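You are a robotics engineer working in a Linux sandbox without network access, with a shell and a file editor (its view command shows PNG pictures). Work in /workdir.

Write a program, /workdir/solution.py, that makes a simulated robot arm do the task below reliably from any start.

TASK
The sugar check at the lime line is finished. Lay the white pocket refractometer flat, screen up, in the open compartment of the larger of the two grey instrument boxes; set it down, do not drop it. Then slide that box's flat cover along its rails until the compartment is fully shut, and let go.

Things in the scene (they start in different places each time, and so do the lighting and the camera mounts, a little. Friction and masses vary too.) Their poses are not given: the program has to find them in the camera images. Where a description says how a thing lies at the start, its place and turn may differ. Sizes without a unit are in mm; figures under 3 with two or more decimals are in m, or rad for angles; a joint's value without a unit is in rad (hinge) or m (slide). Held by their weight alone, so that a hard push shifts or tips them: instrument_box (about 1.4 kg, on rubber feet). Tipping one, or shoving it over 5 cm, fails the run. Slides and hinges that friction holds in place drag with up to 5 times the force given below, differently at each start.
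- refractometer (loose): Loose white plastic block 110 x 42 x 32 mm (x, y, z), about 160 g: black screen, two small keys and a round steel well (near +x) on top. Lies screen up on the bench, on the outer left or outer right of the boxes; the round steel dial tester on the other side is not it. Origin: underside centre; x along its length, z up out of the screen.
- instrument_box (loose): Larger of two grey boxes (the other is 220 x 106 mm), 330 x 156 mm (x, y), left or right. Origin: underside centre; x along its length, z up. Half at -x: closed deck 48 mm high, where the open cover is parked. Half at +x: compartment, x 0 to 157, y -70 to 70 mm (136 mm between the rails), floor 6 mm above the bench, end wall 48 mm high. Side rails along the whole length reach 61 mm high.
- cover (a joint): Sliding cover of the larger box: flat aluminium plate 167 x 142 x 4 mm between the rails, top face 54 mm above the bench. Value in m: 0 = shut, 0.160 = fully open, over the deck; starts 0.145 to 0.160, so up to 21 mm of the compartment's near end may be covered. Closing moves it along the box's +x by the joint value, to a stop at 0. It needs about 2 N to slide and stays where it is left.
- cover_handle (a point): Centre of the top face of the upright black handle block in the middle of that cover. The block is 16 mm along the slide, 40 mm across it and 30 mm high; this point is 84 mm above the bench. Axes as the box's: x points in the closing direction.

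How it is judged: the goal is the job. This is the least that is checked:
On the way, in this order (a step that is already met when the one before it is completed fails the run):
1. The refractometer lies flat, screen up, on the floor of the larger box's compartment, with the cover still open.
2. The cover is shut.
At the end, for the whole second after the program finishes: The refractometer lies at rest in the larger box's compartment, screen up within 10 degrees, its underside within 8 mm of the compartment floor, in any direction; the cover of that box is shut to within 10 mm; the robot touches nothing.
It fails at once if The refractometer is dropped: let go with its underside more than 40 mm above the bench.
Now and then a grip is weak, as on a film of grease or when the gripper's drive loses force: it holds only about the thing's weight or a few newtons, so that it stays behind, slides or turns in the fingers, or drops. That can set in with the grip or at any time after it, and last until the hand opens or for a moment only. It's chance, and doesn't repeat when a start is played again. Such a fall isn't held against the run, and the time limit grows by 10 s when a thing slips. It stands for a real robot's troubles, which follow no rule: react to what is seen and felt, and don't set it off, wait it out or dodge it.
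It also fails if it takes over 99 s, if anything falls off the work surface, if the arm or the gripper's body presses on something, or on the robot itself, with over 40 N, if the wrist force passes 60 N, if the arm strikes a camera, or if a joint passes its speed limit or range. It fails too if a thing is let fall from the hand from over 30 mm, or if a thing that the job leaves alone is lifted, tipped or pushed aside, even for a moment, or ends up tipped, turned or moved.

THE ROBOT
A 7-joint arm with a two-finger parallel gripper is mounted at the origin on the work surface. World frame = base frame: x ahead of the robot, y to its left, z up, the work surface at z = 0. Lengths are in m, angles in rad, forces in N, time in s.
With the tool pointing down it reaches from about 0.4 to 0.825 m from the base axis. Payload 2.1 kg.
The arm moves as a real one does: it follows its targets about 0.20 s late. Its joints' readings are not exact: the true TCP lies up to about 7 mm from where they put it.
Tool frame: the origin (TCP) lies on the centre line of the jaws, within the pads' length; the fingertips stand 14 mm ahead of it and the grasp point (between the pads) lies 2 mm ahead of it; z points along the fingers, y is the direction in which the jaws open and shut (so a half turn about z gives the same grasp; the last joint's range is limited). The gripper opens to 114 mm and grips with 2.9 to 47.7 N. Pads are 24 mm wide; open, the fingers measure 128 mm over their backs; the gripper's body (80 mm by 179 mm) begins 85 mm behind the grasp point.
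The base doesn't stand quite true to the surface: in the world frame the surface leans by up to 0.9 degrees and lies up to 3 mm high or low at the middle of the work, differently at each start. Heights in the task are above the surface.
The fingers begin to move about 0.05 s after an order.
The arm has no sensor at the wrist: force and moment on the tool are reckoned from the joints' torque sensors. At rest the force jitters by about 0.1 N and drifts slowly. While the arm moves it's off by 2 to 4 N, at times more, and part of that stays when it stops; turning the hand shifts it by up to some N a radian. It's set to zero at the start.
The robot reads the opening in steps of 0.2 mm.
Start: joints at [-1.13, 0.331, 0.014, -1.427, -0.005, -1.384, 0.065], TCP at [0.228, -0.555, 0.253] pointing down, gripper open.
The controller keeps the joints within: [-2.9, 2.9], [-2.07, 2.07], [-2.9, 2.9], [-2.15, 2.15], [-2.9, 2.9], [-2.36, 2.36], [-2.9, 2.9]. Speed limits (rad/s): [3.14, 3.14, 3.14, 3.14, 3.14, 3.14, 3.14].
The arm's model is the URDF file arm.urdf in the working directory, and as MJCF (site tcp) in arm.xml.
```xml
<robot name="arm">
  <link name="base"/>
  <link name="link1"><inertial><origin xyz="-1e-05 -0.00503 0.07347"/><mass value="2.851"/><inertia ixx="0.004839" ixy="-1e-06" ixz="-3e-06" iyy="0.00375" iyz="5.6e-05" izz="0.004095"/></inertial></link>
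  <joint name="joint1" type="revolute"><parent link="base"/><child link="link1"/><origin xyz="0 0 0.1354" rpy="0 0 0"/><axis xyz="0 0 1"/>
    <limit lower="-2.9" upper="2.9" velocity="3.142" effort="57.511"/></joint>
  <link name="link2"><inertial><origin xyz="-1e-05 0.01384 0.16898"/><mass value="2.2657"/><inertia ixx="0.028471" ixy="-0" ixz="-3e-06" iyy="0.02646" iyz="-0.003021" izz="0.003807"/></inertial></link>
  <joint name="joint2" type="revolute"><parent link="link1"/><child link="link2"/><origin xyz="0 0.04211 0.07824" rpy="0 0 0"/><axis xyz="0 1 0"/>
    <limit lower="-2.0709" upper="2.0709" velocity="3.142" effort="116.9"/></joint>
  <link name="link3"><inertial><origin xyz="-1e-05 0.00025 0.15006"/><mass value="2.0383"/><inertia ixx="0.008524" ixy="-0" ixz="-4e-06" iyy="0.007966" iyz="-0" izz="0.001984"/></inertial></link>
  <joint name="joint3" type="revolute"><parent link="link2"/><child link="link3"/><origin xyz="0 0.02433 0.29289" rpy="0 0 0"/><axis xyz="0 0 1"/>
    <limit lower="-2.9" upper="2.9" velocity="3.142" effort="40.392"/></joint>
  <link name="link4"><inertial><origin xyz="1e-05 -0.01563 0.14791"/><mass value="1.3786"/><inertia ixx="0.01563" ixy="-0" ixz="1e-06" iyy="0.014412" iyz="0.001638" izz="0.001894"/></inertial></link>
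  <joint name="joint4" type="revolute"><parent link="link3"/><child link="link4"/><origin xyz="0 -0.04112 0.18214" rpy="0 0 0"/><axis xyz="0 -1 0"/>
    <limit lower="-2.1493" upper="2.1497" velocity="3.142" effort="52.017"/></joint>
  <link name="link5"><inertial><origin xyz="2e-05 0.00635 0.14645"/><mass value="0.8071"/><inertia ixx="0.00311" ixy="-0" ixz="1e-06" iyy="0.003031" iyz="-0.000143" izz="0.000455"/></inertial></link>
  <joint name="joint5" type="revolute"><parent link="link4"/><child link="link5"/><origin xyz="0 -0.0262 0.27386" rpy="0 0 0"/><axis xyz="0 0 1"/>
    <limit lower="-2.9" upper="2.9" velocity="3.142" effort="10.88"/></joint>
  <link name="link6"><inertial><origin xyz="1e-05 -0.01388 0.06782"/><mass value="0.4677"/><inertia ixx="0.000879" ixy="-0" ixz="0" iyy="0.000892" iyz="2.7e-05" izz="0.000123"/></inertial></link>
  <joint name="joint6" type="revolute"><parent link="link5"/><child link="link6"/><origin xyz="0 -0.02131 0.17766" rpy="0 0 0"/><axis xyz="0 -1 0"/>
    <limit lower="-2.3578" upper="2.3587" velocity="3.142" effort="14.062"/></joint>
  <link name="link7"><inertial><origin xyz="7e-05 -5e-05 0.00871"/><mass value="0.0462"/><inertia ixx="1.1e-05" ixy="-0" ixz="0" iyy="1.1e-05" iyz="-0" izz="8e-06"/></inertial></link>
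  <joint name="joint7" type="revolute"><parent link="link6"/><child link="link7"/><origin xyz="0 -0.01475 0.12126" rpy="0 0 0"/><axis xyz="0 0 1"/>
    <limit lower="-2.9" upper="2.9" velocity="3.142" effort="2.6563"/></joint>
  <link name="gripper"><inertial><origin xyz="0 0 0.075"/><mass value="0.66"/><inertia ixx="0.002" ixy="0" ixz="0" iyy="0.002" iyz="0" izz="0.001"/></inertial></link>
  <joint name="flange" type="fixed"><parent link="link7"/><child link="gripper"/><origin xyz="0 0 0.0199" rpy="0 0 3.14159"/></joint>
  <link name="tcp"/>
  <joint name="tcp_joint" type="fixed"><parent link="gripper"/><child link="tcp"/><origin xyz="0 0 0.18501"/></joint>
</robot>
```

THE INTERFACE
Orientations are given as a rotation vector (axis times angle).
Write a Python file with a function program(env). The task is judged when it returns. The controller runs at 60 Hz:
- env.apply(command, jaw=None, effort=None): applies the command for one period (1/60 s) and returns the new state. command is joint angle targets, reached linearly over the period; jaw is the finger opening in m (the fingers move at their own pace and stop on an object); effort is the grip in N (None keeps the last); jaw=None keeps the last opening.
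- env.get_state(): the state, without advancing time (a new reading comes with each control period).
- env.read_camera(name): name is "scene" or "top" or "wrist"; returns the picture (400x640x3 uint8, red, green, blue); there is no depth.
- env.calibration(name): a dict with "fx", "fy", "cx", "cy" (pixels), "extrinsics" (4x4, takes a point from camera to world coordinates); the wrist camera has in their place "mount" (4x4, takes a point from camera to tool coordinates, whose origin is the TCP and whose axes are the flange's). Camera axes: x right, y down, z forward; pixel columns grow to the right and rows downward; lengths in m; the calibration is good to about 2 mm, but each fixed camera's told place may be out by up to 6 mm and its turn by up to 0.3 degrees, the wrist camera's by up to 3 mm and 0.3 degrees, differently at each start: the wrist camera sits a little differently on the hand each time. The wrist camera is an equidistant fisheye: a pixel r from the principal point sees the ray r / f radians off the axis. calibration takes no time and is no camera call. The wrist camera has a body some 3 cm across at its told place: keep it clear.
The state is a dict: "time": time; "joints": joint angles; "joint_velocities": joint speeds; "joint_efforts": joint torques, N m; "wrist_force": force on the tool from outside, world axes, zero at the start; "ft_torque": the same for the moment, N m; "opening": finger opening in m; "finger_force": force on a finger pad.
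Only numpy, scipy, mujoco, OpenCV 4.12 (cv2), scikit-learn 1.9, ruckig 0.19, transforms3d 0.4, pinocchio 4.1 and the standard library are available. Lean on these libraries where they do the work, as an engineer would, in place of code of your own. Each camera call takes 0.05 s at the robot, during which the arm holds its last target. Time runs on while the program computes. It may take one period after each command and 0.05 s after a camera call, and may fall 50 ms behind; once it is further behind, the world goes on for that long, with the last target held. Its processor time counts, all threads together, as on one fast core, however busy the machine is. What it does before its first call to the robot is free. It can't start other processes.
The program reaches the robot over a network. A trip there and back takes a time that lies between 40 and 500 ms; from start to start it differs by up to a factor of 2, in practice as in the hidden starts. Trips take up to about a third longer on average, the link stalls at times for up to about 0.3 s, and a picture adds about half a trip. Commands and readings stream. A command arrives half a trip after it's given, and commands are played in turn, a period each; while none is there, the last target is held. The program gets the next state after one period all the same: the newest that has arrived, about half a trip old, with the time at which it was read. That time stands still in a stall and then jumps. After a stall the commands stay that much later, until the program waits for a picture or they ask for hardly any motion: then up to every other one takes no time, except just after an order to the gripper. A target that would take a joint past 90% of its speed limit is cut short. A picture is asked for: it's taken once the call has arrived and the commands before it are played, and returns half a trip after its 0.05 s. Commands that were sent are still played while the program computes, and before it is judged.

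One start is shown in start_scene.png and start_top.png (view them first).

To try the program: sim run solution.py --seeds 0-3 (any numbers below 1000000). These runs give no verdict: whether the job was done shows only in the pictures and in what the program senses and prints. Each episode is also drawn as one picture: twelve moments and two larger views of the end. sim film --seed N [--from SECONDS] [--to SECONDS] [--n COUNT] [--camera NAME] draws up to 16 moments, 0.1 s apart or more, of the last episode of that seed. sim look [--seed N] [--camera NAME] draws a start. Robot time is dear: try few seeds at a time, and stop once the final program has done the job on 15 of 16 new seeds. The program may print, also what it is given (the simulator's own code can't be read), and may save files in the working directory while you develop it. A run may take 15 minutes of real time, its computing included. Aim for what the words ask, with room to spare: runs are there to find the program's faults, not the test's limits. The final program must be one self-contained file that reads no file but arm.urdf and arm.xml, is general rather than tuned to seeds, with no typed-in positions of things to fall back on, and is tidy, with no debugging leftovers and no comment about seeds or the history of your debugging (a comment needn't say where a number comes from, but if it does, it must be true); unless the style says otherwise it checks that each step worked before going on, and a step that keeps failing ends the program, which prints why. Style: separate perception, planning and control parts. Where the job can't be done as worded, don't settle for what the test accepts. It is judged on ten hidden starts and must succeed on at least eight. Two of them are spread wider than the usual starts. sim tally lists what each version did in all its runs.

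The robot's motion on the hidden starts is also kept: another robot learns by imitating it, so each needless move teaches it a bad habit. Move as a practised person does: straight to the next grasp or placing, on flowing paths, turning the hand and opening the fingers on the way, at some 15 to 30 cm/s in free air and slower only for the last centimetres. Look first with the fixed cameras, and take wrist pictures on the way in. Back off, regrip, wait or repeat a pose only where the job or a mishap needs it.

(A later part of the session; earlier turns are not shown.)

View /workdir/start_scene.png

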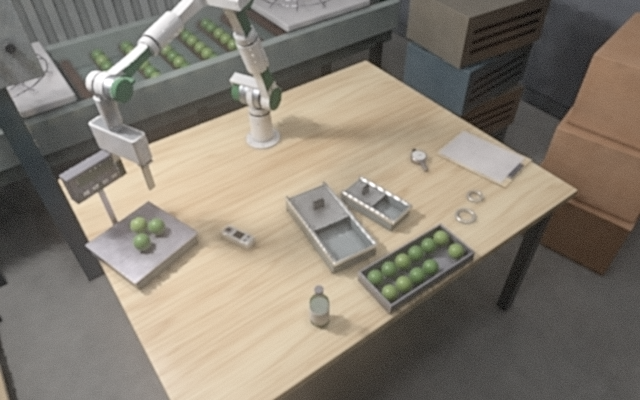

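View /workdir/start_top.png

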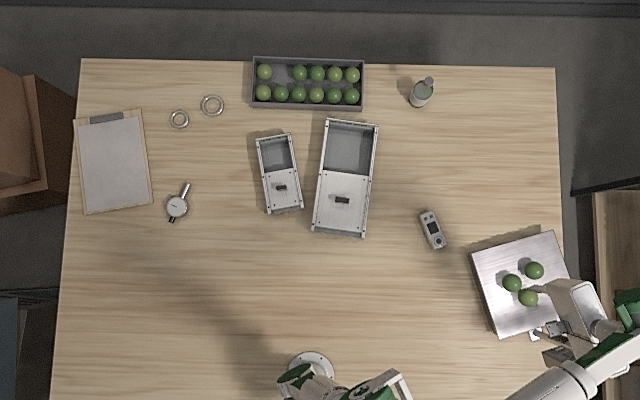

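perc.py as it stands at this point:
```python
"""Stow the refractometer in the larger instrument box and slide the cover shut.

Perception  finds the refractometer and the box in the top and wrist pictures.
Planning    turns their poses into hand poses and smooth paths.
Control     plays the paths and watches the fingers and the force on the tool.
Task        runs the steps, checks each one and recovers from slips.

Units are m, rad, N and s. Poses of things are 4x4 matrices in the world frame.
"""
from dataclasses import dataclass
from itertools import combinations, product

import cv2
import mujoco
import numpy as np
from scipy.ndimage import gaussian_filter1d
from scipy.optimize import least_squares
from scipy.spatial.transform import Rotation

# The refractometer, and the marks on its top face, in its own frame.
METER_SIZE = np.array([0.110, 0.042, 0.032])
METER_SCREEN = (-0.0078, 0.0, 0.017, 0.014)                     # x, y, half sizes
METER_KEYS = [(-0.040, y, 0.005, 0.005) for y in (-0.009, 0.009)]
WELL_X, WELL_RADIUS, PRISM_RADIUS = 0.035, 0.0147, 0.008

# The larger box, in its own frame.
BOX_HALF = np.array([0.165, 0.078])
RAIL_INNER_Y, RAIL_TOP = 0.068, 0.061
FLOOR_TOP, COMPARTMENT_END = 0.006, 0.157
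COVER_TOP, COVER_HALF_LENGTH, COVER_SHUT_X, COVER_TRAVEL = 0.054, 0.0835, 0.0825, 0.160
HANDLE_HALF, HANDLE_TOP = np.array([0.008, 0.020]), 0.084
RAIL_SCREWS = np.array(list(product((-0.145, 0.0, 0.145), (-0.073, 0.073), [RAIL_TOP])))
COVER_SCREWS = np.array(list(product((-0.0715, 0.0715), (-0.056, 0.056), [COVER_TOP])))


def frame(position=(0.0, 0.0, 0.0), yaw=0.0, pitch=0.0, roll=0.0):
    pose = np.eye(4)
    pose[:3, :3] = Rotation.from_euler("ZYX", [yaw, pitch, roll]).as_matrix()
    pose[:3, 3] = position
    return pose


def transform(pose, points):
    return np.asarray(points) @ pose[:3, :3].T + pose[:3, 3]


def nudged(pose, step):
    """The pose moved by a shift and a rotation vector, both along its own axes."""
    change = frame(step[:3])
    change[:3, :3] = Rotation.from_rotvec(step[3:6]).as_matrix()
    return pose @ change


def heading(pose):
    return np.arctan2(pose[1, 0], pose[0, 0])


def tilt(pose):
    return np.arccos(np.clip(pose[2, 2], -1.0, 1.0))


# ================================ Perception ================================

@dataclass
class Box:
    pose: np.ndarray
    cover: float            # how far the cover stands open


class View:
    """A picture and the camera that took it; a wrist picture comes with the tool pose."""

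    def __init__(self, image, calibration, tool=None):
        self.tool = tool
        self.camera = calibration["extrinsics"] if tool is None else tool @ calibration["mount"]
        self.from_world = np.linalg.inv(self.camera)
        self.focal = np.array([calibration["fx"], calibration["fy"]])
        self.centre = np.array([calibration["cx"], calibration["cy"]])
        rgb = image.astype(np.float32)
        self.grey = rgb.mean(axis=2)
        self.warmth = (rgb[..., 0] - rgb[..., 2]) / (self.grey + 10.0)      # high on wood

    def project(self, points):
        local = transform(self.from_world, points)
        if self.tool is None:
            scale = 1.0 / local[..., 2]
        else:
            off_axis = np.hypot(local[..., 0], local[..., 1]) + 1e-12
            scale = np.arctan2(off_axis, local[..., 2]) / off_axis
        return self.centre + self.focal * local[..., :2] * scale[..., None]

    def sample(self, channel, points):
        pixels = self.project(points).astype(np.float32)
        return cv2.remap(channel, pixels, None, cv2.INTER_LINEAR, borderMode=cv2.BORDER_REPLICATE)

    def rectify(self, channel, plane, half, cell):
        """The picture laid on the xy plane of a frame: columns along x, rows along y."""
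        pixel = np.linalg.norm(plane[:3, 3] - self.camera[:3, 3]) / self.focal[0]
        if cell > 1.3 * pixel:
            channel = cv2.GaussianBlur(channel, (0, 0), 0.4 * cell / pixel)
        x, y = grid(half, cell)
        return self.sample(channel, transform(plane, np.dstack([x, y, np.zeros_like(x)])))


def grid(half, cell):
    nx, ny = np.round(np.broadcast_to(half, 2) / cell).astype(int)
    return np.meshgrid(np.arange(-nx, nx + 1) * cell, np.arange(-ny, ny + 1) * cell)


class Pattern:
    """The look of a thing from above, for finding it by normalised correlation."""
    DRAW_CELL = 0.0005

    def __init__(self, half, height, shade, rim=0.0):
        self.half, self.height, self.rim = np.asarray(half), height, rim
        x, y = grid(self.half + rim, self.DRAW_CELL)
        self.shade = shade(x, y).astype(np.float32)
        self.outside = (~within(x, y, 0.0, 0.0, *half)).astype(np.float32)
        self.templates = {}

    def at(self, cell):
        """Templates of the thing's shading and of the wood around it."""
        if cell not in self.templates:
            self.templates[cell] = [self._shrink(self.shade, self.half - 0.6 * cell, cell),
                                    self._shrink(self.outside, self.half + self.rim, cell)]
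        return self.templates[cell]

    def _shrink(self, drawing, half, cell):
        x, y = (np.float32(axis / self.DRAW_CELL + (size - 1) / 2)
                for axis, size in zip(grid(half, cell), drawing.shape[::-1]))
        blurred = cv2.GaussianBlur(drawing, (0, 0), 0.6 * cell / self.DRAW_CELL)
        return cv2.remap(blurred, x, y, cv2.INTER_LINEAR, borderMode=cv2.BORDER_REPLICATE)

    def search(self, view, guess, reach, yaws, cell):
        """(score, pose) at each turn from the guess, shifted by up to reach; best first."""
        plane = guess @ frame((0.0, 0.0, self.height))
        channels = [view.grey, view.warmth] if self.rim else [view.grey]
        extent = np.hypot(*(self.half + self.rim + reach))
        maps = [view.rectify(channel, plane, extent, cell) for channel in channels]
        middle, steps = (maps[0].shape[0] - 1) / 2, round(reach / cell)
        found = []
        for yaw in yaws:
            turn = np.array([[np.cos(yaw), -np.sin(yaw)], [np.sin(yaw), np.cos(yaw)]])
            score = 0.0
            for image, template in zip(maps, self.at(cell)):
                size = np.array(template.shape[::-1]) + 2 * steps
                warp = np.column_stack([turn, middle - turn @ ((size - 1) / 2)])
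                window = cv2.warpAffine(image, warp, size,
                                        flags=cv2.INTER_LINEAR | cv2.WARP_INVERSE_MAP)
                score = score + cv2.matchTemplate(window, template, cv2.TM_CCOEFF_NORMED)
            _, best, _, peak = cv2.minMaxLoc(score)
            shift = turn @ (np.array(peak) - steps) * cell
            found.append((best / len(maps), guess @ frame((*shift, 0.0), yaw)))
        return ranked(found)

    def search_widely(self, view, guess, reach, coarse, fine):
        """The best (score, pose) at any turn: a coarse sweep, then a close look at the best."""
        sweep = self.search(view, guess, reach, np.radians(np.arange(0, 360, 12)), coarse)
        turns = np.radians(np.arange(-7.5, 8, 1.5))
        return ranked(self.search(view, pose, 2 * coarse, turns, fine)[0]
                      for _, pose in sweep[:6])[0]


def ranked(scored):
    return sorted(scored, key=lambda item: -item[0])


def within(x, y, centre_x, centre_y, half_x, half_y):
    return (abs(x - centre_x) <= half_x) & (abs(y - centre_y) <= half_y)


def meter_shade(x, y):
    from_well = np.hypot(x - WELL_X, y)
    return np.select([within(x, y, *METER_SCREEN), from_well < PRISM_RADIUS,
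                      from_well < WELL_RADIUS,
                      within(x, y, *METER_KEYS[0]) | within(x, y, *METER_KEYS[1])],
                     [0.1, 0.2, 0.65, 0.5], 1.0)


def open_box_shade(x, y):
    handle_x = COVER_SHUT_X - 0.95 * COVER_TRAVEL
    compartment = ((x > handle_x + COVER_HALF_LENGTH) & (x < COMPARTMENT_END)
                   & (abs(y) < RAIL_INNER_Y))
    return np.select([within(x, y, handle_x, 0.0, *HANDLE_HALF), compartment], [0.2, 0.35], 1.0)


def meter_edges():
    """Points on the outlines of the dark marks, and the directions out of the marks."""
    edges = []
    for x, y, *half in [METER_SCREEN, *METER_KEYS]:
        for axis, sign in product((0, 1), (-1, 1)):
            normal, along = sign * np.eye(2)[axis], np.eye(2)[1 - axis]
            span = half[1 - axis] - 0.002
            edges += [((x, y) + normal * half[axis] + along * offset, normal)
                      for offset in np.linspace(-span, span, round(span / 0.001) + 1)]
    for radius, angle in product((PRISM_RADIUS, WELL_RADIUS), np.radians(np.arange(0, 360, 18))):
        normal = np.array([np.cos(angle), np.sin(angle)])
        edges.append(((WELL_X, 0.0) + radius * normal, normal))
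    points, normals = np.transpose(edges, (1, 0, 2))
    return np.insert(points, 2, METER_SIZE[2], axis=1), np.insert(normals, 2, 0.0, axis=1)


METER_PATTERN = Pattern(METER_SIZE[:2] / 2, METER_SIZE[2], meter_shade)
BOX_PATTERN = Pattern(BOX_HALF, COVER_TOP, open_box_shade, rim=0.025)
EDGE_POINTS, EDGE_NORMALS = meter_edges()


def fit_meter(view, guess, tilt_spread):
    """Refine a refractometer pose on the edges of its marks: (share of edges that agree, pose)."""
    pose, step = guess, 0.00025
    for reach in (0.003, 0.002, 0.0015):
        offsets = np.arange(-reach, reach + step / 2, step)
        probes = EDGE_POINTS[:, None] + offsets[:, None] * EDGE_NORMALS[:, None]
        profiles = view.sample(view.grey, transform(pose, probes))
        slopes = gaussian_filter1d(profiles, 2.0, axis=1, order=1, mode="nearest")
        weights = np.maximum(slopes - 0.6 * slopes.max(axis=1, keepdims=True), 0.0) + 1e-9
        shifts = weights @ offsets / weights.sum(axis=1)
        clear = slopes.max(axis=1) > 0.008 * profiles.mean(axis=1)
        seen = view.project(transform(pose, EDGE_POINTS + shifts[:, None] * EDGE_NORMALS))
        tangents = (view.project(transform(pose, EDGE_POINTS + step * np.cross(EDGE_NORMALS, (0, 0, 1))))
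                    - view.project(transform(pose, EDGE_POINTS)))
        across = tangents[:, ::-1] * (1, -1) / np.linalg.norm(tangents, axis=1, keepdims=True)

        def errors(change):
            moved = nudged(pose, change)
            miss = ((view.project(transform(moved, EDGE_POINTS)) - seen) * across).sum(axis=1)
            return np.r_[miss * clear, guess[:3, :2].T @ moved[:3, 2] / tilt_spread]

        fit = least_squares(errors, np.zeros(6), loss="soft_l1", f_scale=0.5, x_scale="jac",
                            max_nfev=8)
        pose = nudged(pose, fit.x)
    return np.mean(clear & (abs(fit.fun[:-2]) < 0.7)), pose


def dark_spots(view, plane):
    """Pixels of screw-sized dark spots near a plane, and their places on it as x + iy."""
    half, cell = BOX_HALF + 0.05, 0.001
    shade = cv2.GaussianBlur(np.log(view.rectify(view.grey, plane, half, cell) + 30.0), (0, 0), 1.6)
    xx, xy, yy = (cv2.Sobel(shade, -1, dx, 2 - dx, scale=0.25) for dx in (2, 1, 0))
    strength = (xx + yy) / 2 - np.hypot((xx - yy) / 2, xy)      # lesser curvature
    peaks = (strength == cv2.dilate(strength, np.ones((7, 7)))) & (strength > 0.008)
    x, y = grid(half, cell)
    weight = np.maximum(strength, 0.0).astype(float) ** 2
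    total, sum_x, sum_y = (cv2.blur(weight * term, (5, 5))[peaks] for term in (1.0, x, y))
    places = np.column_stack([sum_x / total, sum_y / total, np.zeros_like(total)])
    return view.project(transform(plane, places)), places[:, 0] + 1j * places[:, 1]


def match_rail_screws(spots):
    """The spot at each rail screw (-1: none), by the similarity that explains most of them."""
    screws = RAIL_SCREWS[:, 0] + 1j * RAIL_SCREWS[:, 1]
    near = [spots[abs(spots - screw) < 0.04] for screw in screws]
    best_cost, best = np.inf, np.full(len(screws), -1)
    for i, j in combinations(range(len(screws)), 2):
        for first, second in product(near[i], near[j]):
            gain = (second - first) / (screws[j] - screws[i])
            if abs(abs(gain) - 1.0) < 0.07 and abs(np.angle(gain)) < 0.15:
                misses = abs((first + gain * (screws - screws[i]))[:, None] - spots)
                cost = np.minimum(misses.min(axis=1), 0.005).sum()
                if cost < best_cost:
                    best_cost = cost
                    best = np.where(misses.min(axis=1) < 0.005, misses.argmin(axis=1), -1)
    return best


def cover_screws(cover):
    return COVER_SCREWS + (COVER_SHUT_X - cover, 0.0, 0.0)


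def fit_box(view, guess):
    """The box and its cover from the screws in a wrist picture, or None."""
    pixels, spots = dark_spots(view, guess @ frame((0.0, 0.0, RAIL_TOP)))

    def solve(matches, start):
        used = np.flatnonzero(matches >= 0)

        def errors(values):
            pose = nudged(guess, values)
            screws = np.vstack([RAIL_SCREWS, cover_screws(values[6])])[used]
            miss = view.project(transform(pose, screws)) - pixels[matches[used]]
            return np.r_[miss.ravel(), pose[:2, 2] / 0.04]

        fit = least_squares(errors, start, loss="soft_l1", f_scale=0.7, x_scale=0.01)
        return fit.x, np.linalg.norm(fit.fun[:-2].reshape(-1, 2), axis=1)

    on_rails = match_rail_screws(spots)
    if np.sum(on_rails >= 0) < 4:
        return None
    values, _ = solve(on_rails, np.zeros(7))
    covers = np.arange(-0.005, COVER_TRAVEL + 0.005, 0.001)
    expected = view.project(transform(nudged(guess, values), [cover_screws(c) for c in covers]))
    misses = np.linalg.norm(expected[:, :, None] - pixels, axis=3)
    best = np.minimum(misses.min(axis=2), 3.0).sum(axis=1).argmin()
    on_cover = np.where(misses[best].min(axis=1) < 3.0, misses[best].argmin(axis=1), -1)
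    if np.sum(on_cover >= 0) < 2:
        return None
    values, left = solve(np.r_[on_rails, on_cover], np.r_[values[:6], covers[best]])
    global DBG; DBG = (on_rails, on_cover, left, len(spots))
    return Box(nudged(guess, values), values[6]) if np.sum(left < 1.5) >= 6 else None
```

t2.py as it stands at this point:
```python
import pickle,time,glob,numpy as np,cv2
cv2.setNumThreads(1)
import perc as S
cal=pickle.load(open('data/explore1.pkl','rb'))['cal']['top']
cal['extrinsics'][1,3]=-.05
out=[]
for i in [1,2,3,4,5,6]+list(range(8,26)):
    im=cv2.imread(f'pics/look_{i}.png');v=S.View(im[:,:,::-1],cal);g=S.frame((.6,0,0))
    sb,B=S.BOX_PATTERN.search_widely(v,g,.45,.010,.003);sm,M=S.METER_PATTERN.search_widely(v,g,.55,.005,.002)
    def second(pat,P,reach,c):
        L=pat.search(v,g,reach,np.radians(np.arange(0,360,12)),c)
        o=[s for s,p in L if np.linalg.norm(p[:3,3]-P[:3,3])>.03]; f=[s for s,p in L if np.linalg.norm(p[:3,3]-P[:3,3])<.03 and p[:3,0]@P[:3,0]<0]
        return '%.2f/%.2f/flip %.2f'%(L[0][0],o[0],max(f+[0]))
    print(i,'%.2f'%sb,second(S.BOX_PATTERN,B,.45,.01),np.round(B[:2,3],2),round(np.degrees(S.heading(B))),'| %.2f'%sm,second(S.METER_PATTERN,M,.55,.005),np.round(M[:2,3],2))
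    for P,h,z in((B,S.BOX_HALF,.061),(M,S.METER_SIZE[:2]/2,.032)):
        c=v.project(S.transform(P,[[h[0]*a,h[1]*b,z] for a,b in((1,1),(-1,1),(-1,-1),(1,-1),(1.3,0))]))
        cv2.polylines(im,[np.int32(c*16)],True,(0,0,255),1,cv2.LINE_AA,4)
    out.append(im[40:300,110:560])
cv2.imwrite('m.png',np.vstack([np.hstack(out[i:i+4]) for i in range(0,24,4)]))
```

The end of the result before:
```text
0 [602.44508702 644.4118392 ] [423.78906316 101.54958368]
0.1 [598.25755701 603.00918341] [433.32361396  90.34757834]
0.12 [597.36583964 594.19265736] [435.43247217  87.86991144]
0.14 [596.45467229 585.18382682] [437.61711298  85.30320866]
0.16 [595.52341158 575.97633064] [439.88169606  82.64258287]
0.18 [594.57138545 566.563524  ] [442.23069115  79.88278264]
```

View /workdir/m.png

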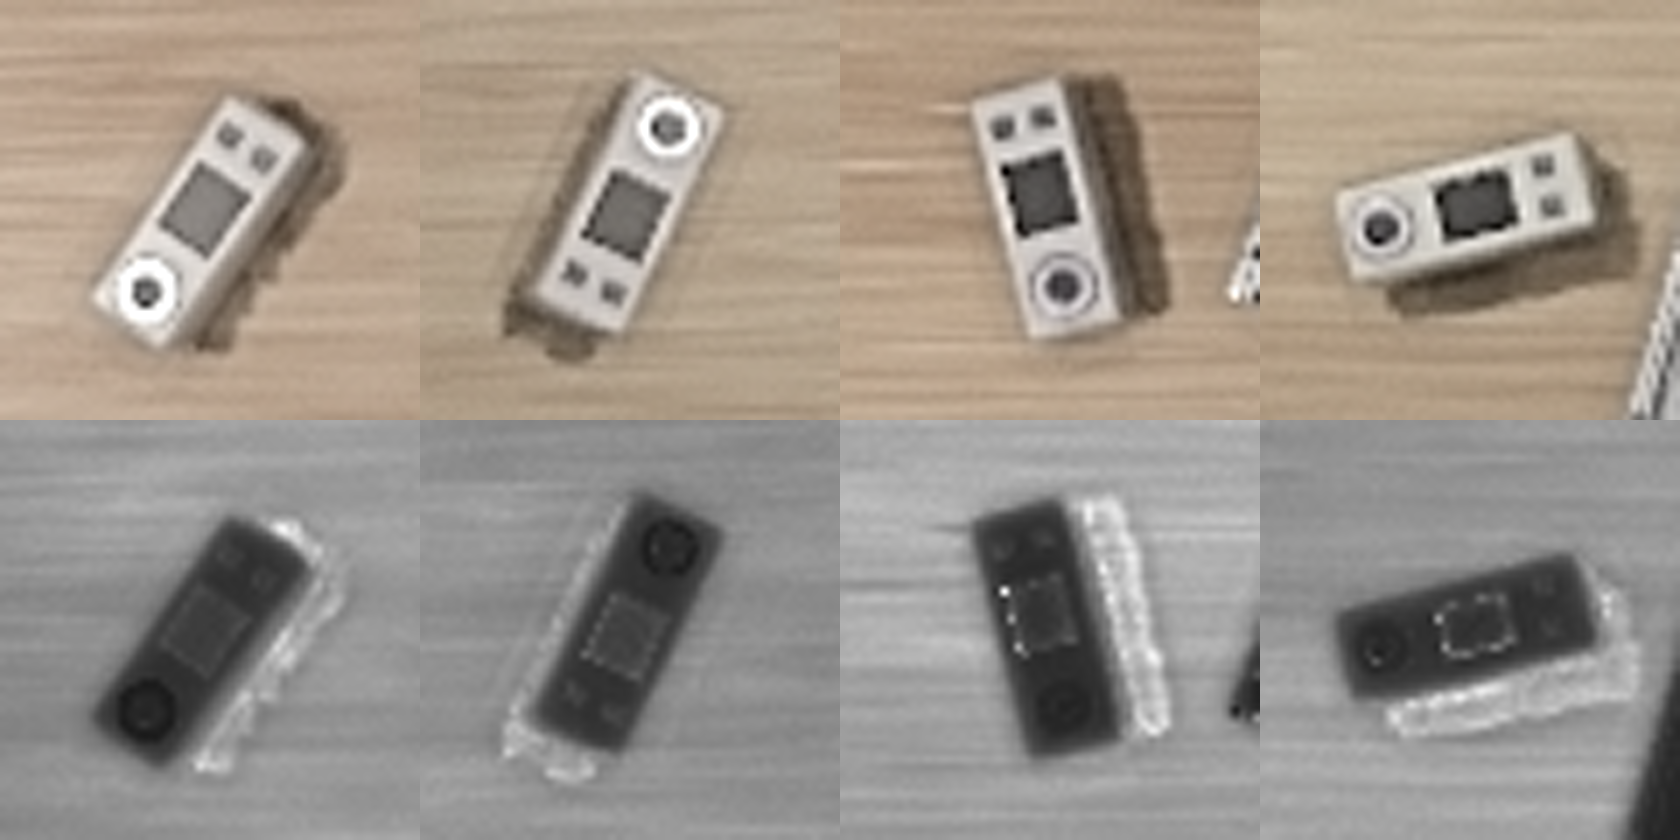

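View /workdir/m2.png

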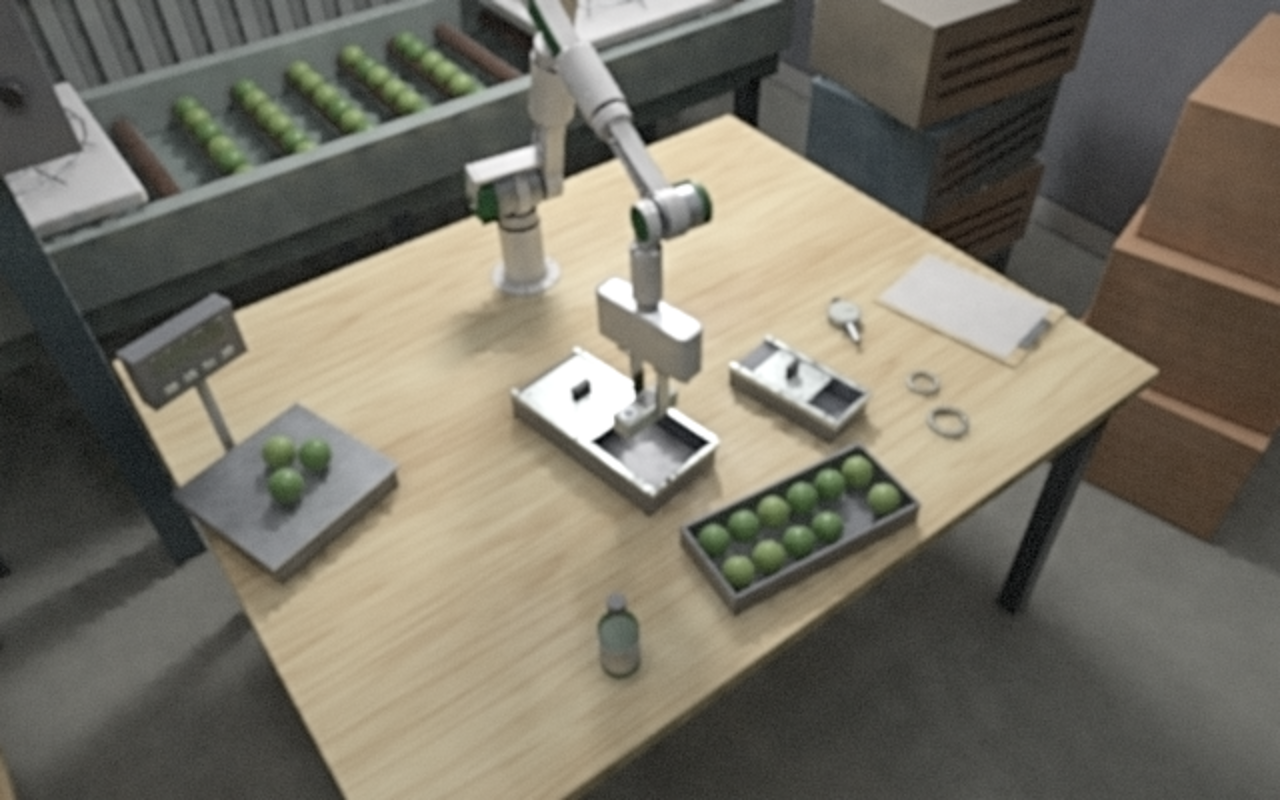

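```bash
cd /workdir; python3 - <<'E'
s=open('perc.py').read()
s=s.replace("    global DBG; DBG = (on_rails, on_cover, left, len(spots))\n","")
s=s.replace("[0.1, 0.2, 0.65, 0.5], 1.0)","[0.1, 0.15, 0.85, 0.45], 1.0)")
s=s.replace("""    for radius, angle in product((PRISM_RADIUS, WELL_RADIUS), np.radians(np.arange(0, 360, 18))):
        normal = np.array([np.cos(angle), np.sin(angle)])
        edges.append(((WELL_X, 0.0) + radius * normal, normal))""","""    for angle in np.radians(np.arange(0, 360, 12)):
        normal = np.array([np.cos(angle), np.sin(angle)])
        edges.append(((WELL_X, 0.0) + PRISM_RADIUS * normal, normal))""")
s=s.replace("""BOX_PATTERN =""","""METER_ON_WOOD = Pattern(METER_SIZE[:2] / 2, METER_SIZE[2], meter_shade, rim=0.015)
BOX_PATTERN =""")
s=s.replace("from scipy.ndimage import gaussian_filter1d","from scipy.ndimage import convolve1d, gaussian_filter1d")
s=s.replace('''

def frame(''','''
# The robot. The "hand" frame is the tool frame turned over: z up when the fingers point down.
PERIOD, ARM_LAG = 1 / 60, 0.2
HAND_TO_TOOL = np.diag([1.0, -1.0, -1.0, 1.0])
FINGERTIP = 0.014                       # ahead of the TCP
FINGER_BACK = 0.007                     # from the TCP, with the jaws shut
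NEAR_REACH, FAR_REACH = 0.42, 0.825


def frame(''',1)
s+='''

def find_box(view):
    """The larger box anywhere in reach in a top picture, or None."""
    score, pose = BOX_PATTERN.search_widely(view, WORK_CENTRE, 0.5, 0.010, 0.003)
    return Box(pose, COVER_TRAVEL) if score > 0.68 else None


def find_meter(view):
    """The refractometer anywhere on the bench in a top picture, or None."""
    score, pose = METER_ON_WOOD.search_widely(view, WORK_CENTRE, 0.65, 0.005, 0.002)
    return pose if score > 0.6 else None


def track_meter(view, guess, tilt_spread=0.01):
    """The refractometer in a wrist picture, close to where it is expected, or None."""
    _, pose = METER_PATTERN.search(view, guess, 0.03, np.radians(np.arange(-9, 10, 3)), 0.0015)[0]
    agreement, pose = fit_meter(view, pose, tilt_spread)
    return pose if agreement > MIN_AGREEMENT else None


def track_tilted_meter(view, guess, rolls=(0,)):
    """As track_meter, for one that may also be tilted, higher or lower."""
    top = frame((0.0, 0.0, METER_SIZE[2]))
    ray = (guess @ top)[:3, 3] - view.camera[:3, 3]
    trials = []
    for pitch, roll, depth in product(range(-60, 61, 15), rolls, (-0.08, 0.0, 0.08)):
        tilted = top @ frame(pitch=np.radians(pitch), roll=np.radians(roll)) @ np.linalg.inv(top)
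        trials += METER_PATTERN.search(view, frame(depth * ray) @ guess @ tilted, 0.024,
                                       np.radians([-8, 0, 8]), 0.002)[:1]
    fits = (fit_meter(view, fit_meter(view, pose, 1.0)[1], 1.0) for _, pose in ranked(trials)[:3])
    agreement, pose = ranked(fits)[0]
    return pose if agreement > MIN_AGREEMENT else None


def seek_meter(view, place):
    """The refractometer at any turn around a place, on the bench or a box, or None."""
    guesses = ranked(METER_PATTERN.search_widely(view, frame((*place[:2], level)), 0.2, 0.004, 0.0015)
                     for level in (0.0, COVER_TOP / 2, COVER_TOP))
    for _, guess in guesses:
        agreement, pose = fit_meter(view, fit_meter(view, guess, 0.1)[1], 0.1)
        if agreement > MIN_AGREEMENT:
            return pose
    for _, guess in guesses:
        pose = track_tilted_meter(view, guess, rolls=(-30, 0, 30))
        if pose is not None:
            return pose
    return None


def is_stowed(meter, box):
    """Whether the refractometer lies flat and screen up on the compartment's floor."""
    local = np.linalg.inv(box.pose) @ meter
    x, y, z = local[:3, 3]
    return (0.0 < x < COMPARTMENT_END and abs(y) < RAIL_INNER_Y
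            and abs(z - FLOOR_TOP) < 0.008 and tilt(local) < np.radians(8))


# ================================= Planning =================================

FREE_SPEED, NEAR_SPEED, SLIDE_SPEED, CAREFUL_SPEED = 0.28, 0.16, 0.14, 0.015
TURN_RATE = 1.4
BLEND_TIME = 0.6
GRASP_HEIGHT = 0.022                    # TCP above the refractometer's underside
HOVER = 0.085                           # above the grasp or the placing, for a wrist picture
CARRY_HEIGHT = HANDLE_TOP + 0.022 + GRASP_HEIGHT
PUSH_HEIGHT = COVER_TOP + 0.011 + FINGERTIP
OVER_HANDLE = HANDLE_TOP + 0.018 + FINGERTIP
MAX_LEAN = np.radians(30)
GRASP_OPENING, NARROW_OPENING = 0.068, 0.056


@dataclass
class Leg:
    """A straight stretch of a path; the jaws are sent to an opening as it begins."""
    goal: np.ndarray
    speed: float = FREE_SPEED
    jaw: float | None = None


def wrist_turn(hand):
    """The hand's heading from the direction base to hand, which the last joint has to give."""
    return (heading(hand) - np.arctan2(hand[1, 3], hand[0, 3]) + np.pi) % (2 * np.pi) - np.pi


def coordinates(hand):
    """Position, yaw, pitch and roll, with the yaw on the branch that the last joint can follow."""
    _, pitch, roll = Rotation.from_matrix(hand[:3, :3]).as_euler("ZYX")
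    return np.r_[hand[:3, 3], np.arctan2(hand[1, 3], hand[0, 3]) + wrist_turn(hand), pitch, roll]


def smooth_path(start, legs):
    """Hand coordinates for each period along blended legs, and jaw orders by period."""
    window = np.hanning(round(BLEND_TIME / PERIOD) + 1)
    pad = len(window) // 2
    rows, orders = [coordinates(start)] * pad, {}
    for leg in legs:
        if leg.jaw is not None:
            orders[len(rows)] = leg.jaw
        begin, end = rows[-1], coordinates(leg.goal)
        duration = max(np.linalg.norm(end[:3] - begin[:3]) / leg.speed,
                       np.linalg.norm(end[3:] - begin[3:]) / TURN_RATE)
        line = np.linspace(begin, end, int(duration / PERIOD) + 2)[1:]
        nearest = min(NEAR_REACH, np.hypot(*begin[:2]), np.hypot(*end[:2]))
        line[:, :2] *= np.maximum(nearest / np.hypot(*line[:, :2].T), 1.0)[:, None]
        rows += list(line)
    rows += [rows[-1]] * pad
    return convolve1d(np.array(rows), window / window.sum(), axis=0, mode="nearest"), orders


def raised(pose, rise):
    return frame((0.0, 0.0, rise)) @ pose


def at_height(pose, height):
    return raised(pose, height - pose[2, 3])


def turn_between(*hands):
    """How far the hand turns through the poses; infinite near the last joint's limit."""
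    if any(abs(wrist_turn(hand)) > 2.6 for hand in hands[1:]):
        return np.inf
    return abs(np.diff([coordinates(hand)[3] for hand in hands])).sum()


def limit_lean(hand):
    """The hand pose, leaning no further from upright than MAX_LEAN."""
    angles = coordinates(hand)[3:]
    angles[1:] *= MAX_LEAN / max(np.hypot(*angles[1:]), MAX_LEAN)
    return frame(hand[:3, 3], *angles)


def grasps(meter):
    """Both hand poses that take the refractometer across its width at its middle."""
    return [limit_lean(meter @ frame((0.0, 0.0, GRASP_HEIGHT), yaw)) for yaw in (0.0, np.pi)]


def across_box(box, x, z):
    """Both poses over the box's centre line whose x runs across the box."""
    return [box.pose @ frame((x, 0.0, z), yaw) for yaw in (np.pi / 2, -np.pi / 2)]


def nearest_turn(options, hand):
    return min(options, key=lambda option: turn_between(hand, option))


def compartment_middle(box):
    return (COVER_SHUT_X - box.cover + COVER_HALF_LENGTH + COMPARTMENT_END) / 2


def over_compartment(box):
    return across_box(box, compartment_middle(box), FLOOR_TOP + GRASP_HEIGHT + HOVER)


def choose_grasp(meter, box, hand):
    """The grasp that needs the least turning, there and on to the box."""
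    return min(product(grasps(meter), over_compartment(box)),
               key=lambda pair: turn_between(hand, *pair))[0]


def travel(hand, goal, jaw=None):
    """Legs to a goal that pass over the boxes and their handles."""
    offset = goal[:2, 3] - hand[:2, 3]
    distance = np.linalg.norm(offset)
    if distance < 0.03:
        return [Leg(goal, NEAR_SPEED, jaw)]
    legs = [Leg(at_height(hand, CARRY_HEIGHT))] if hand[2, 3] < CARRY_HEIGHT - 0.005 else []
    if goal[2, 3] >= CARRY_HEIGHT:
        return legs + [Leg(goal, jaw=jaw)]
    lead = min(0.035, distance / 2) * offset / distance
    return legs + [Leg(at_height(frame((*-lead, 0.0)) @ goal, CARRY_HEIGHT), jaw=jaw),
                   Leg(goal, NEAR_SPEED)]


def placing(box, held, hand):
    """The hand pose at which the held refractometer just touches the compartment's floor."""
    spots = across_box(box, compartment_middle(box), FLOOR_TOP)
    spot = max(spots, key=lambda option: option[:3, 0] @ (hand @ held)[:3, 0])
    goal = limit_lean(spot @ np.linalg.inv(held))
    corners = np.array(list(product((-0.5, 0.5), (-0.5, 0.5), (0.0, 1.0)))) * METER_SIZE
    corners = transform(np.linalg.inv(spot) @ goal @ held, corners)
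    low, high = corners.min(axis=0), corners.max(axis=0)
    return frame(-spot[:3, :3] @ np.r_[(low + high)[:2] / 2, low[2]]) @ goal


def behind_handle(box, cover, gap, height, hand):
    """The hand pose with the shut fingers a gap behind the handle, at a cover opening."""
    x = COVER_SHUT_X - cover - HANDLE_HALF[0] - FINGER_BACK - gap
    return nearest_turn(across_box(box, x, height), hand)


# ================================== Control ==================================

class Failure(Exception):
    """The job cannot go on."""


class Mishap(Exception):
    """A step went wrong, and the refractometer has to be found and taken again."""


class Kinematics:
    def __init__(self):
        self.model = mujoco.MjModel.from_xml_path("arm.xml")
        self.data = mujoco.MjData(self.model)

    def hand(self, joints):
        self.data.qpos[:] = joints
        mujoco.mj_kinematics(self.model, self.data)
        tool = np.eye(4)
        tool[:3, :3] = self.data.site("tcp").xmat.reshape(3, 3)
        tool[:3, 3] = self.data.site("tcp").xpos
        return tool @ HAND_TO_TOOL

    def solve(self, goal, joints):
        """Joints for a hand pose near the given ones; joint 3 rests, so the elbow stays up."""
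        jacobian = np.zeros((6, 7))
        for _ in range(2):
            hand = self.hand(joints)
            mujoco.mj_comPos(self.model, self.data)
            mujoco.mj_jacSite(self.model, self.data, jacobian[:3], jacobian[3:],
                              self.model.site("tcp").id)
            jacobian[:, 2] = 0.0
            error = np.r_[goal[:3, 3] - hand[:3, 3],
                          Rotation.from_matrix(goal[:3, :3] @ hand[:3, :3].T).as_rotvec()]
            step = jacobian.T @ np.linalg.solve(jacobian @ jacobian.T + 1e-5 * np.eye(6), error)
            joints = joints + step
        lower, upper = self.model.jnt_range.T
        if np.any(joints < lower + 0.02) or np.any(joints > upper - 0.02) or abs(step).max() > 0.01:
            raise Failure("the hand cannot reach " + str(goal[:3, 3].round(3)))
        return joints


class Robot:
    """The arm, its gripper and its cameras."""
    GRIP_FORCE = 30.0
    BRAKING = 0.9           # m/s^2

    def __init__(self, env):
        self.kinematics = Kinematics()
        self.env = env
        self.calibration = {name: dict(env.calibration(name)) for name in ("top", "wrist")}
        self.state = env.get_state()
        self.joints = np.array(self.state["joints"])
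        self.target = self.kinematics.hand(self.joints)

    @property
    def hand(self):
        return self.kinematics.hand(self.state["joints"])

    @property
    def force(self):
        return np.array(self.state["wrist_force"])

    def holding(self):
        return abs(self.state["opening"] - METER_SIZE[1]) < 0.006

    def _command(self, row, jaw=None):
        self.target = frame(row[:3], *row[3:])
        self.joints = self.kinematics.solve(self.target, self.joints)
        self.state = self.env.apply(self.joints, jaw, None if jaw is None else self.GRIP_FORCE)

    def follow(self, legs, until=lambda: False):
        """Move along the legs. True if the condition cut the move short."""
        rows, orders = smooth_path(self.target, legs)
        for index, row in enumerate(rows):
            self._command(row, orders.get(index))
            if until():
                self._brake(rows[index:])
                return True
        return False

    def _brake(self, rows):
        """Come to rest along the rest of a path."""
        speed = np.linalg.norm(rows[:2][-1, :3] - rows[0, :3]) / PERIOD
        periods = int(speed / self.BRAKING / PERIOD)
        for index in np.cumsum(np.linspace(1.0, 0.0, periods, endpoint=False)):
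            self._command(np.array([np.interp(index, range(len(rows)), axis) for axis in rows.T]))

    def hold(self, seconds, until=lambda: False, jaw=None):
        """Stay put, after a jaw order if one is given. True if the condition was met in time."""
        row = coordinates(self.target)
        for index in range(round(seconds / PERIOD)):
            self._command(row, None if index else jaw)
            if until():
                return True
        return False

    def top_view(self):
        image = self.env.read_camera("top")
        self.state = self.env.get_state()
        return View(image, self.calibration["top"])

    def wrist_view(self):
        """A wrist picture, taken as soon as the arm has caught up with its target."""
        self.hold(ARM_LAG)
        image = self.env.read_camera("wrist")
        self.state = self.env.get_state()
        return View(image, self.calibration["wrist"], self.hand @ HAND_TO_TOOL)

    def centre_wrist_camera(self, held):
        """Correct the camera's place across the jaws: a held thing is midway between them."""
        self.calibration["wrist"]["mount"] = (frame((0.0, held[1, 3], 0.0))
                                              @ self.calibration["wrist"]["mount"])


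# =================================== Task ===================================

class Job:
    TRIES = 4
    TOUCH_FORCE = 4.0
    SHUT_GAP = 0.003

    def __init__(self, env):
        self.robot = Robot(env)
        self.home = self.robot.target
        self.box = None

    def run(self):
        meter = self.survey()
        self.stow(meter)
        self.shut_cover()

    def survey(self):
        for _ in range(self.TRIES):
            view = self.robot.top_view()
            self.box, meter = find_box(view), find_meter(view)
            if self.box is not None and meter is not None:
                return meter
        raise Failure("the top camera does not show the "
                      + ("larger box" if self.box is None else "refractometer"))

    def stow(self, meter):
        """Get the refractometer into the compartment; ends with the hand over the handle."""
        start = meter
        for _ in range(self.TRIES):
            try:
                if not is_stowed(meter, self.box):
                    self.pick(meter, cramped=np.linalg.norm((meter - start)[:3, 3]) > 0.03)
                    meter = self.set_down(self.carry())
                self.check_stowed(meter)
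                return
            except Mishap as mishap:
                print(f"{self.robot.state['time']:.1f} s: {mishap}")
                meter = self.find_again()
        raise Failure(f"the refractometer is not in the box after {self.TRIES} tries")

    def pick(self, meter, cramped):
        """Grasp the refractometer; feel the way down if it has fallen among other things."""
        robot = self.robot
        opening = NARROW_OPENING if cramped else GRASP_OPENING
        grasp = choose_grasp(meter, self.box, robot.target)
        robot.follow(travel(robot.target, grasp @ frame((0.0, 0.0, HOVER)), opening))
        meter = track_meter(robot.wrist_view(), meter, 0.1 if cramped else 0.01)
        if meter is None:
            raise Mishap("the refractometer is not where it was expected")
        grasp = nearest_turn(grasps(meter), robot.target)
        rest = robot.force[2]
        if robot.follow([Leg(grasp @ frame((0.0, 0.0, 0.06)), NEAR_SPEED),
                         Leg(grasp, CAREFUL_SPEED if cramped else NEAR_SPEED)],
                        until=lambda: robot.force[2] - rest > 2 * self.TOUCH_FORCE):
            raise Mishap("the fingers met something on the way to the refractometer")
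        robot.hold(2.0, until=lambda: robot.state["finger_force"] > robot.GRIP_FORCE / 2, jaw=0.0)
        if not robot.holding():
            raise Mishap("the fingers did not close on the refractometer")

    def carry(self):
        """Bring the refractometer over the compartment; returns its pose in the hand."""
        robot = self.robot
        goal = nearest_turn(over_compartment(self.box), robot.target)
        if robot.follow(travel(robot.target, goal), until=lambda: not robot.holding()):
            raise Mishap("the refractometer slipped out of the fingers")
        view = self.view_box()
        if not robot.holding():
            raise Mishap("the refractometer slipped out of the fingers over the box")
        hand = view.tool @ HAND_TO_TOOL
        guesses = [hand @ frame((0.0, 0.0, -GRASP_HEIGHT), yaw) for yaw in (0.0, np.pi)]
        for track, guess in product((lambda *a: track_meter(*a, 0.1), track_tilted_meter), guesses):
            meter = track(view, guess)
            if meter is not None:
                return np.linalg.inv(hand) @ meter
        raise Failure("the wrist camera does not show how the refractometer lies in the fingers")

    def set_down(self, held):
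        """Lower the refractometer until the floor bears it and let go; returns its pose."""
        robot = self.robot
        goal = placing(self.box, held, robot.target)
        robot.centre_wrist_camera(held)
        rest = robot.force[2]

        def touching():
            return robot.target[2, 3] < goal[2, 3] + 0.002 and robot.force[2] - rest > self.TOUCH_FORCE

        robot.follow([Leg(raised(goal, 0.065), NEAR_SPEED), Leg(raised(goal, 0.015), NEAR_SPEED),
                      Leg(raised(goal, 0.001), 0.06), Leg(raised(goal, -0.002), 0.006),
                      Leg(raised(goal, -0.014), 0.004)],
                     until=lambda: touching() or not robot.holding())
        if not robot.holding():
            raise Mishap("the refractometer slipped out of the fingers in the box")
        if not touching():
            raise Failure("the compartment's floor was not felt")
        if not robot.hold(2.0, until=lambda: not robot.holding(), jaw=GRASP_OPENING):
            raise Failure("the fingers do not open")
        return goal @ held

    def check_stowed(self, meter):
        """Go to the cover's handle, and from there see that the refractometer lies right."""
        robot = self.robot
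        goal = behind_handle(self.box, self.box.cover, 0.012, OVER_HANDLE, robot.target)
        clear = at_height(robot.target, max(robot.target[2, 3], OVER_HANDLE - 0.02))
        before = behind_handle(self.box, self.box.cover, -0.09, OVER_HANDLE, robot.target)
        robot.follow([Leg(clear), Leg(before, jaw=0.0), Leg(goal)])
        meter = track_meter(self.view_box(), meter, 0.05)
        if meter is None or not is_stowed(meter, self.box):
            raise Mishap("the refractometer does not lie flat in the compartment")

    def shut_cover(self):
        """Push the handle with the shut fingers up to the stop, lift off and look."""
        robot = self.robot
        for _ in range(self.TRIES):
            box, hand = self.box, robot.target
            start = behind_handle(box, box.cover, 0.012, OVER_HANDLE, hand)
            robot.follow([Leg(start, NEAR_SPEED),
                          Leg(behind_handle(box, box.cover, 0.010, PUSH_HEIGHT, hand), NEAR_SPEED),
                          Leg(behind_handle(box, box.cover, -0.003, PUSH_HEIGHT, hand), 0.05),
                          Leg(behind_handle(box, 0.01, 0.0, PUSH_HEIGHT, hand), SLIDE_SPEED),
                          Leg(behind_handle(box, -0.005, 0.0, PUSH_HEIGHT, hand), 0.01)])
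            robot.hold(0.5)
            robot.follow([Leg(behind_handle(box, 0.0, 0.012, PUSH_HEIGHT + 0.006, hand), 0.1),
                          Leg(behind_handle(box, 0.0, 0.012, OVER_HANDLE, hand), NEAR_SPEED)])
            self.view_box()
            if self.box.cover < self.SHUT_GAP:
                return
        raise Failure(f"the cover stays {self.box.cover * 1000:.0f} mm open")

    def view_box(self):
        """Measure the box and its cover in a wrist picture, which is returned."""
        robot = self.robot
        for attempt in range(self.TRIES):
            if attempt:
                robot.follow([Leg(raised(robot.target, 0.025), NEAR_SPEED)])
            view = robot.wrist_view()
            box = fit_box(view, self.box.pose)
            if box is not None:
                self.box = box
                return view
        raise Failure("the wrist camera does not show the box's screws")

    def find_again(self):
        """Look for the refractometer after a mishap: from here, from higher up, from the top."""
        robot = self.robot
        place = robot.hand[:3, 3]
        for height in (CARRY_HEIGHT, CARRY_HEIGHT + 0.1):
            robot.follow([Leg(at_height(robot.target, max(height, robot.target[2, 3])),
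                              NEAR_SPEED, GRASP_OPENING)])
            meter = seek_meter(robot.wrist_view(), place)
            if meter is not None:
                return meter
        robot.follow([Leg(self.home)])
        meter = find_meter(robot.top_view())
        if meter is None:
            raise Failure("the refractometer is nowhere to be seen lying screen up")
        return meter


def program(env):
    try:
        Job(env).run()
    except Failure as failure:
        print(f"Stopped: {failure}")
    else:
        print("Done: the refractometer is in the box and the cover is shut.")
'''
s=s.replace("EDGE_POINTS, EDGE_NORMALS = meter_edges()\n","EDGE_POINTS, EDGE_NORMALS = meter_edges()\nMIN_AGREEMENT = 0.7\nWORK_CENTRE = frame(((NEAR_REACH + FAR_REACH) / 2, 0.0, 0.0))\n")
open('solution.py','w').write(s)
E
rm perc.py; sed -i 's/import perc as S/import solution as S/; s/S.METER_PATTERN.search_widely(v,g,.55/S.METER_ON_WOOD.search_widely(v,g,.65/; s/second(S.METER_PATTERN,M,.55/second(S.METER_ON_WOOD,M,.65/' t2.py; python3 t2.py
cat > rec.py <<'E'
import sys,pickle,time,traceback,numpy as np
sys.path.insert(0,'/workdir')
import solution as S
np.set_printoptions(precision=1,suppress=True,linewidth=200)
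def show(T): return None if T is None else np.r_[T[:3,3]*1e3,np.degrees(S.Rotation.from_matrix(T[:3,:3]).as_euler('ZYX'))]
class Env:
    def __init__(s,e): s.e=e;s.log=[];s.pics=[]
    def calibration(s,n): return s.e.calibration(n)
    def get_state(s): return s.e.get_state()
    def apply(s,q,jaw=None,effort=None):
        r=s.e.apply(q,jaw,effort);s.log.append((q.copy(),jaw,r));return r
    def read_camera(s,n):
        im=s.e.read_camera(n);s.pics.append(dict(cam=n,im=im,after=s.e.get_state(),i=len(s.log)));return im
def run(env,E=Env):
    e=E(env);calls=[]
    def wrap(n):
        f=getattr(S,n);f=getattr(f,'orig',f)
        def g(*a,**k):
            t=time.process_time();r=f(*a,**k);t=time.process_time()-t
            calls.append((n,len(e.pics)-1,a[1:],r if not isinstance(r,S.Box) else (r.pose,r.cover)))
            print('%.1f %s %.2fs'%(e.get_state()['time'],n,t),(show(r.pose),round(r.cover*1e3,1)) if isinstance(r,S.Box) else show(r));return r
        g.orig=f;setattr(S,n,g)
    for n in('find_box','find_meter','track_meter','track_tilted_meter','seek_meter','fit_box'):wrap(n)
    try:S.program(e)
    except Exception: traceback.print_exc(file=sys.stdout)
    name='data/run_%d.pkl'%(time.time_ns()//1000%10**10);print(name)
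    pickle.dump(dict(cal={n:env.calibration(n) for n in('top','wrist')},log=e.log,pics=e.pics,calls=calls),open('/workdir/'+name,'wb'))
E
printf 'import sys\nsys.path.insert(0,"/workdir")\nimport rec\ndef program(env): rec.run(env)\n' > dev.py
```

```text
1 0.87 0.89/0.59/flip 0.00 [0.6 0.1] -11 | 0.87 0.88/0.60/flip 0.71 [0.6  0.26]
2 0.89 0.91/0.64/flip 0.00 [ 0.48 -0.14] 9 | 0.91 0.91/0.60/flip 0.75 [ 0.45 -0.34]
3 0.85 0.82/0.59/flip 0.00 [0.56 0.02] -7 | 0.89 0.90/0.60/flip 0.71 [ 0.53 -0.51]
4 0.83 0.82/0.60/flip 0.00 [ 0.61 -0.11] 2 | 0.88 0.89/0.59/flip 0.70 [0.56 0.28]
5 0.85 0.85/0.59/flip 0.00 [0.52 0.04] -6 | 0.90 0.88/0.57/flip 0.72 [ 0.53 -0.43]
6 0.87 0.86/0.61/flip 0.00 [ 0.51 -0.22] -3 | 0.88 0.86/0.57/flip 0.71 [0.52 0.32]
8 0.87 0.87/0.57/flip 0.00 [0.5  0.18] -3 | 0.94 0.89/0.56/flip 0.67 [ 0.61 -0.29]
9 0.83 0.78/0.61/flip 0.00 [ 0.56 -0.09] -6 | 0.92 0.90/0.58/flip 0.72 [0.43 0.27]
10 0.90 0.86/0.73/flip 0.00 [0.56 0.17] 6 | 0.88 0.88/0.56/flip 0.76 [0.42 0.43]
11 0.84 0.82/0.56/flip 0.00 [ 0.49 -0.1 ] 6 | 0.94 0.93/0.59/flip 0.71 [ 0.5  -0.36]
12 0.87 0.84/0.65/flip 0.00 [ 0.54 -0.01] -4 | 0.93 0.90/0.60/flip 0.65 [ 0.58 -0.33]
13 0.85 0.84/0.59/flip 0.00 [ 0.53 -0.02] -9 | 0.92 0.87/0.57/flip 0.70 [ 0.52 -0.33]
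14 0.86 0.84/0.60/flip 0.00 [ 0.53 -0.26] -6 | 0.92 0.90/0.60/flip 0.68 [0.47 0.34]
15 0.87 0.87/0.59/flip 0.00 [ 0.57 -0.1 ] -3 | 0.77 0.73/0.59/flip 0.00 [0.48 0.27]
16 0.82 0.79/0.69/flip 0.00 [ 0.6  -0.23] 7 | 0.89 0.86/0.64/flip 0.72 [0.43 0.26]
17 0.88 0.86/0.59/flip 0.00 [0.53 0.01] -7 | 0.87 0.82/0.60/flip 0.66 [ 0.51 -0.43]
18 0.88 0.88/0.60/flip 0.00 [ 0.54 -0.3 ] -3 | 0.86 0.82/0.62/flip 0.69 [0.42 0.36]
19 0.84 0.84/0.56/flip 0.00 [0.59 0.01] -5 | 0.89 0.84/0.58/flip 0.71 [0.52 0.33]
20 0.87 0.87/0.60/flip 0.00 [ 0.51 -0.09] -6 | 0.93 0.89/0.59/flip 0.73 [ 0.49 -0.33]
21 0.90 0.89/0.62/flip 0.00 [ 0.55 -0.14] -8 | 0.91 0.88/0.59/flip 0.72 [ 0.6  -0.38]
22 0.90 0.91/0.64/flip 0.00 [ 0.5  -0.09] 0 | 0.88 0.90/0.62/flip 0.70 [0.56 0.29]
23 0.81 0.81/0.59/flip 0.00 [0.57 0.01] -9 | 0.90 0.86/0.62/flip 0.72 [0.44 0.3 ]
24 0.83 0.79/0.56/flip 0.00 [ 0.48 -0.19] 4 | 0.91 0.86/0.60/flip 0.71 [ 0.63 -0.4 ]
25 0.87 0.86/0.58/flip 0.00 [0.48 0.08] -8 | 0.92 0.95/0.59/flip 0.76 [ 0.49 -0.4 ]
```

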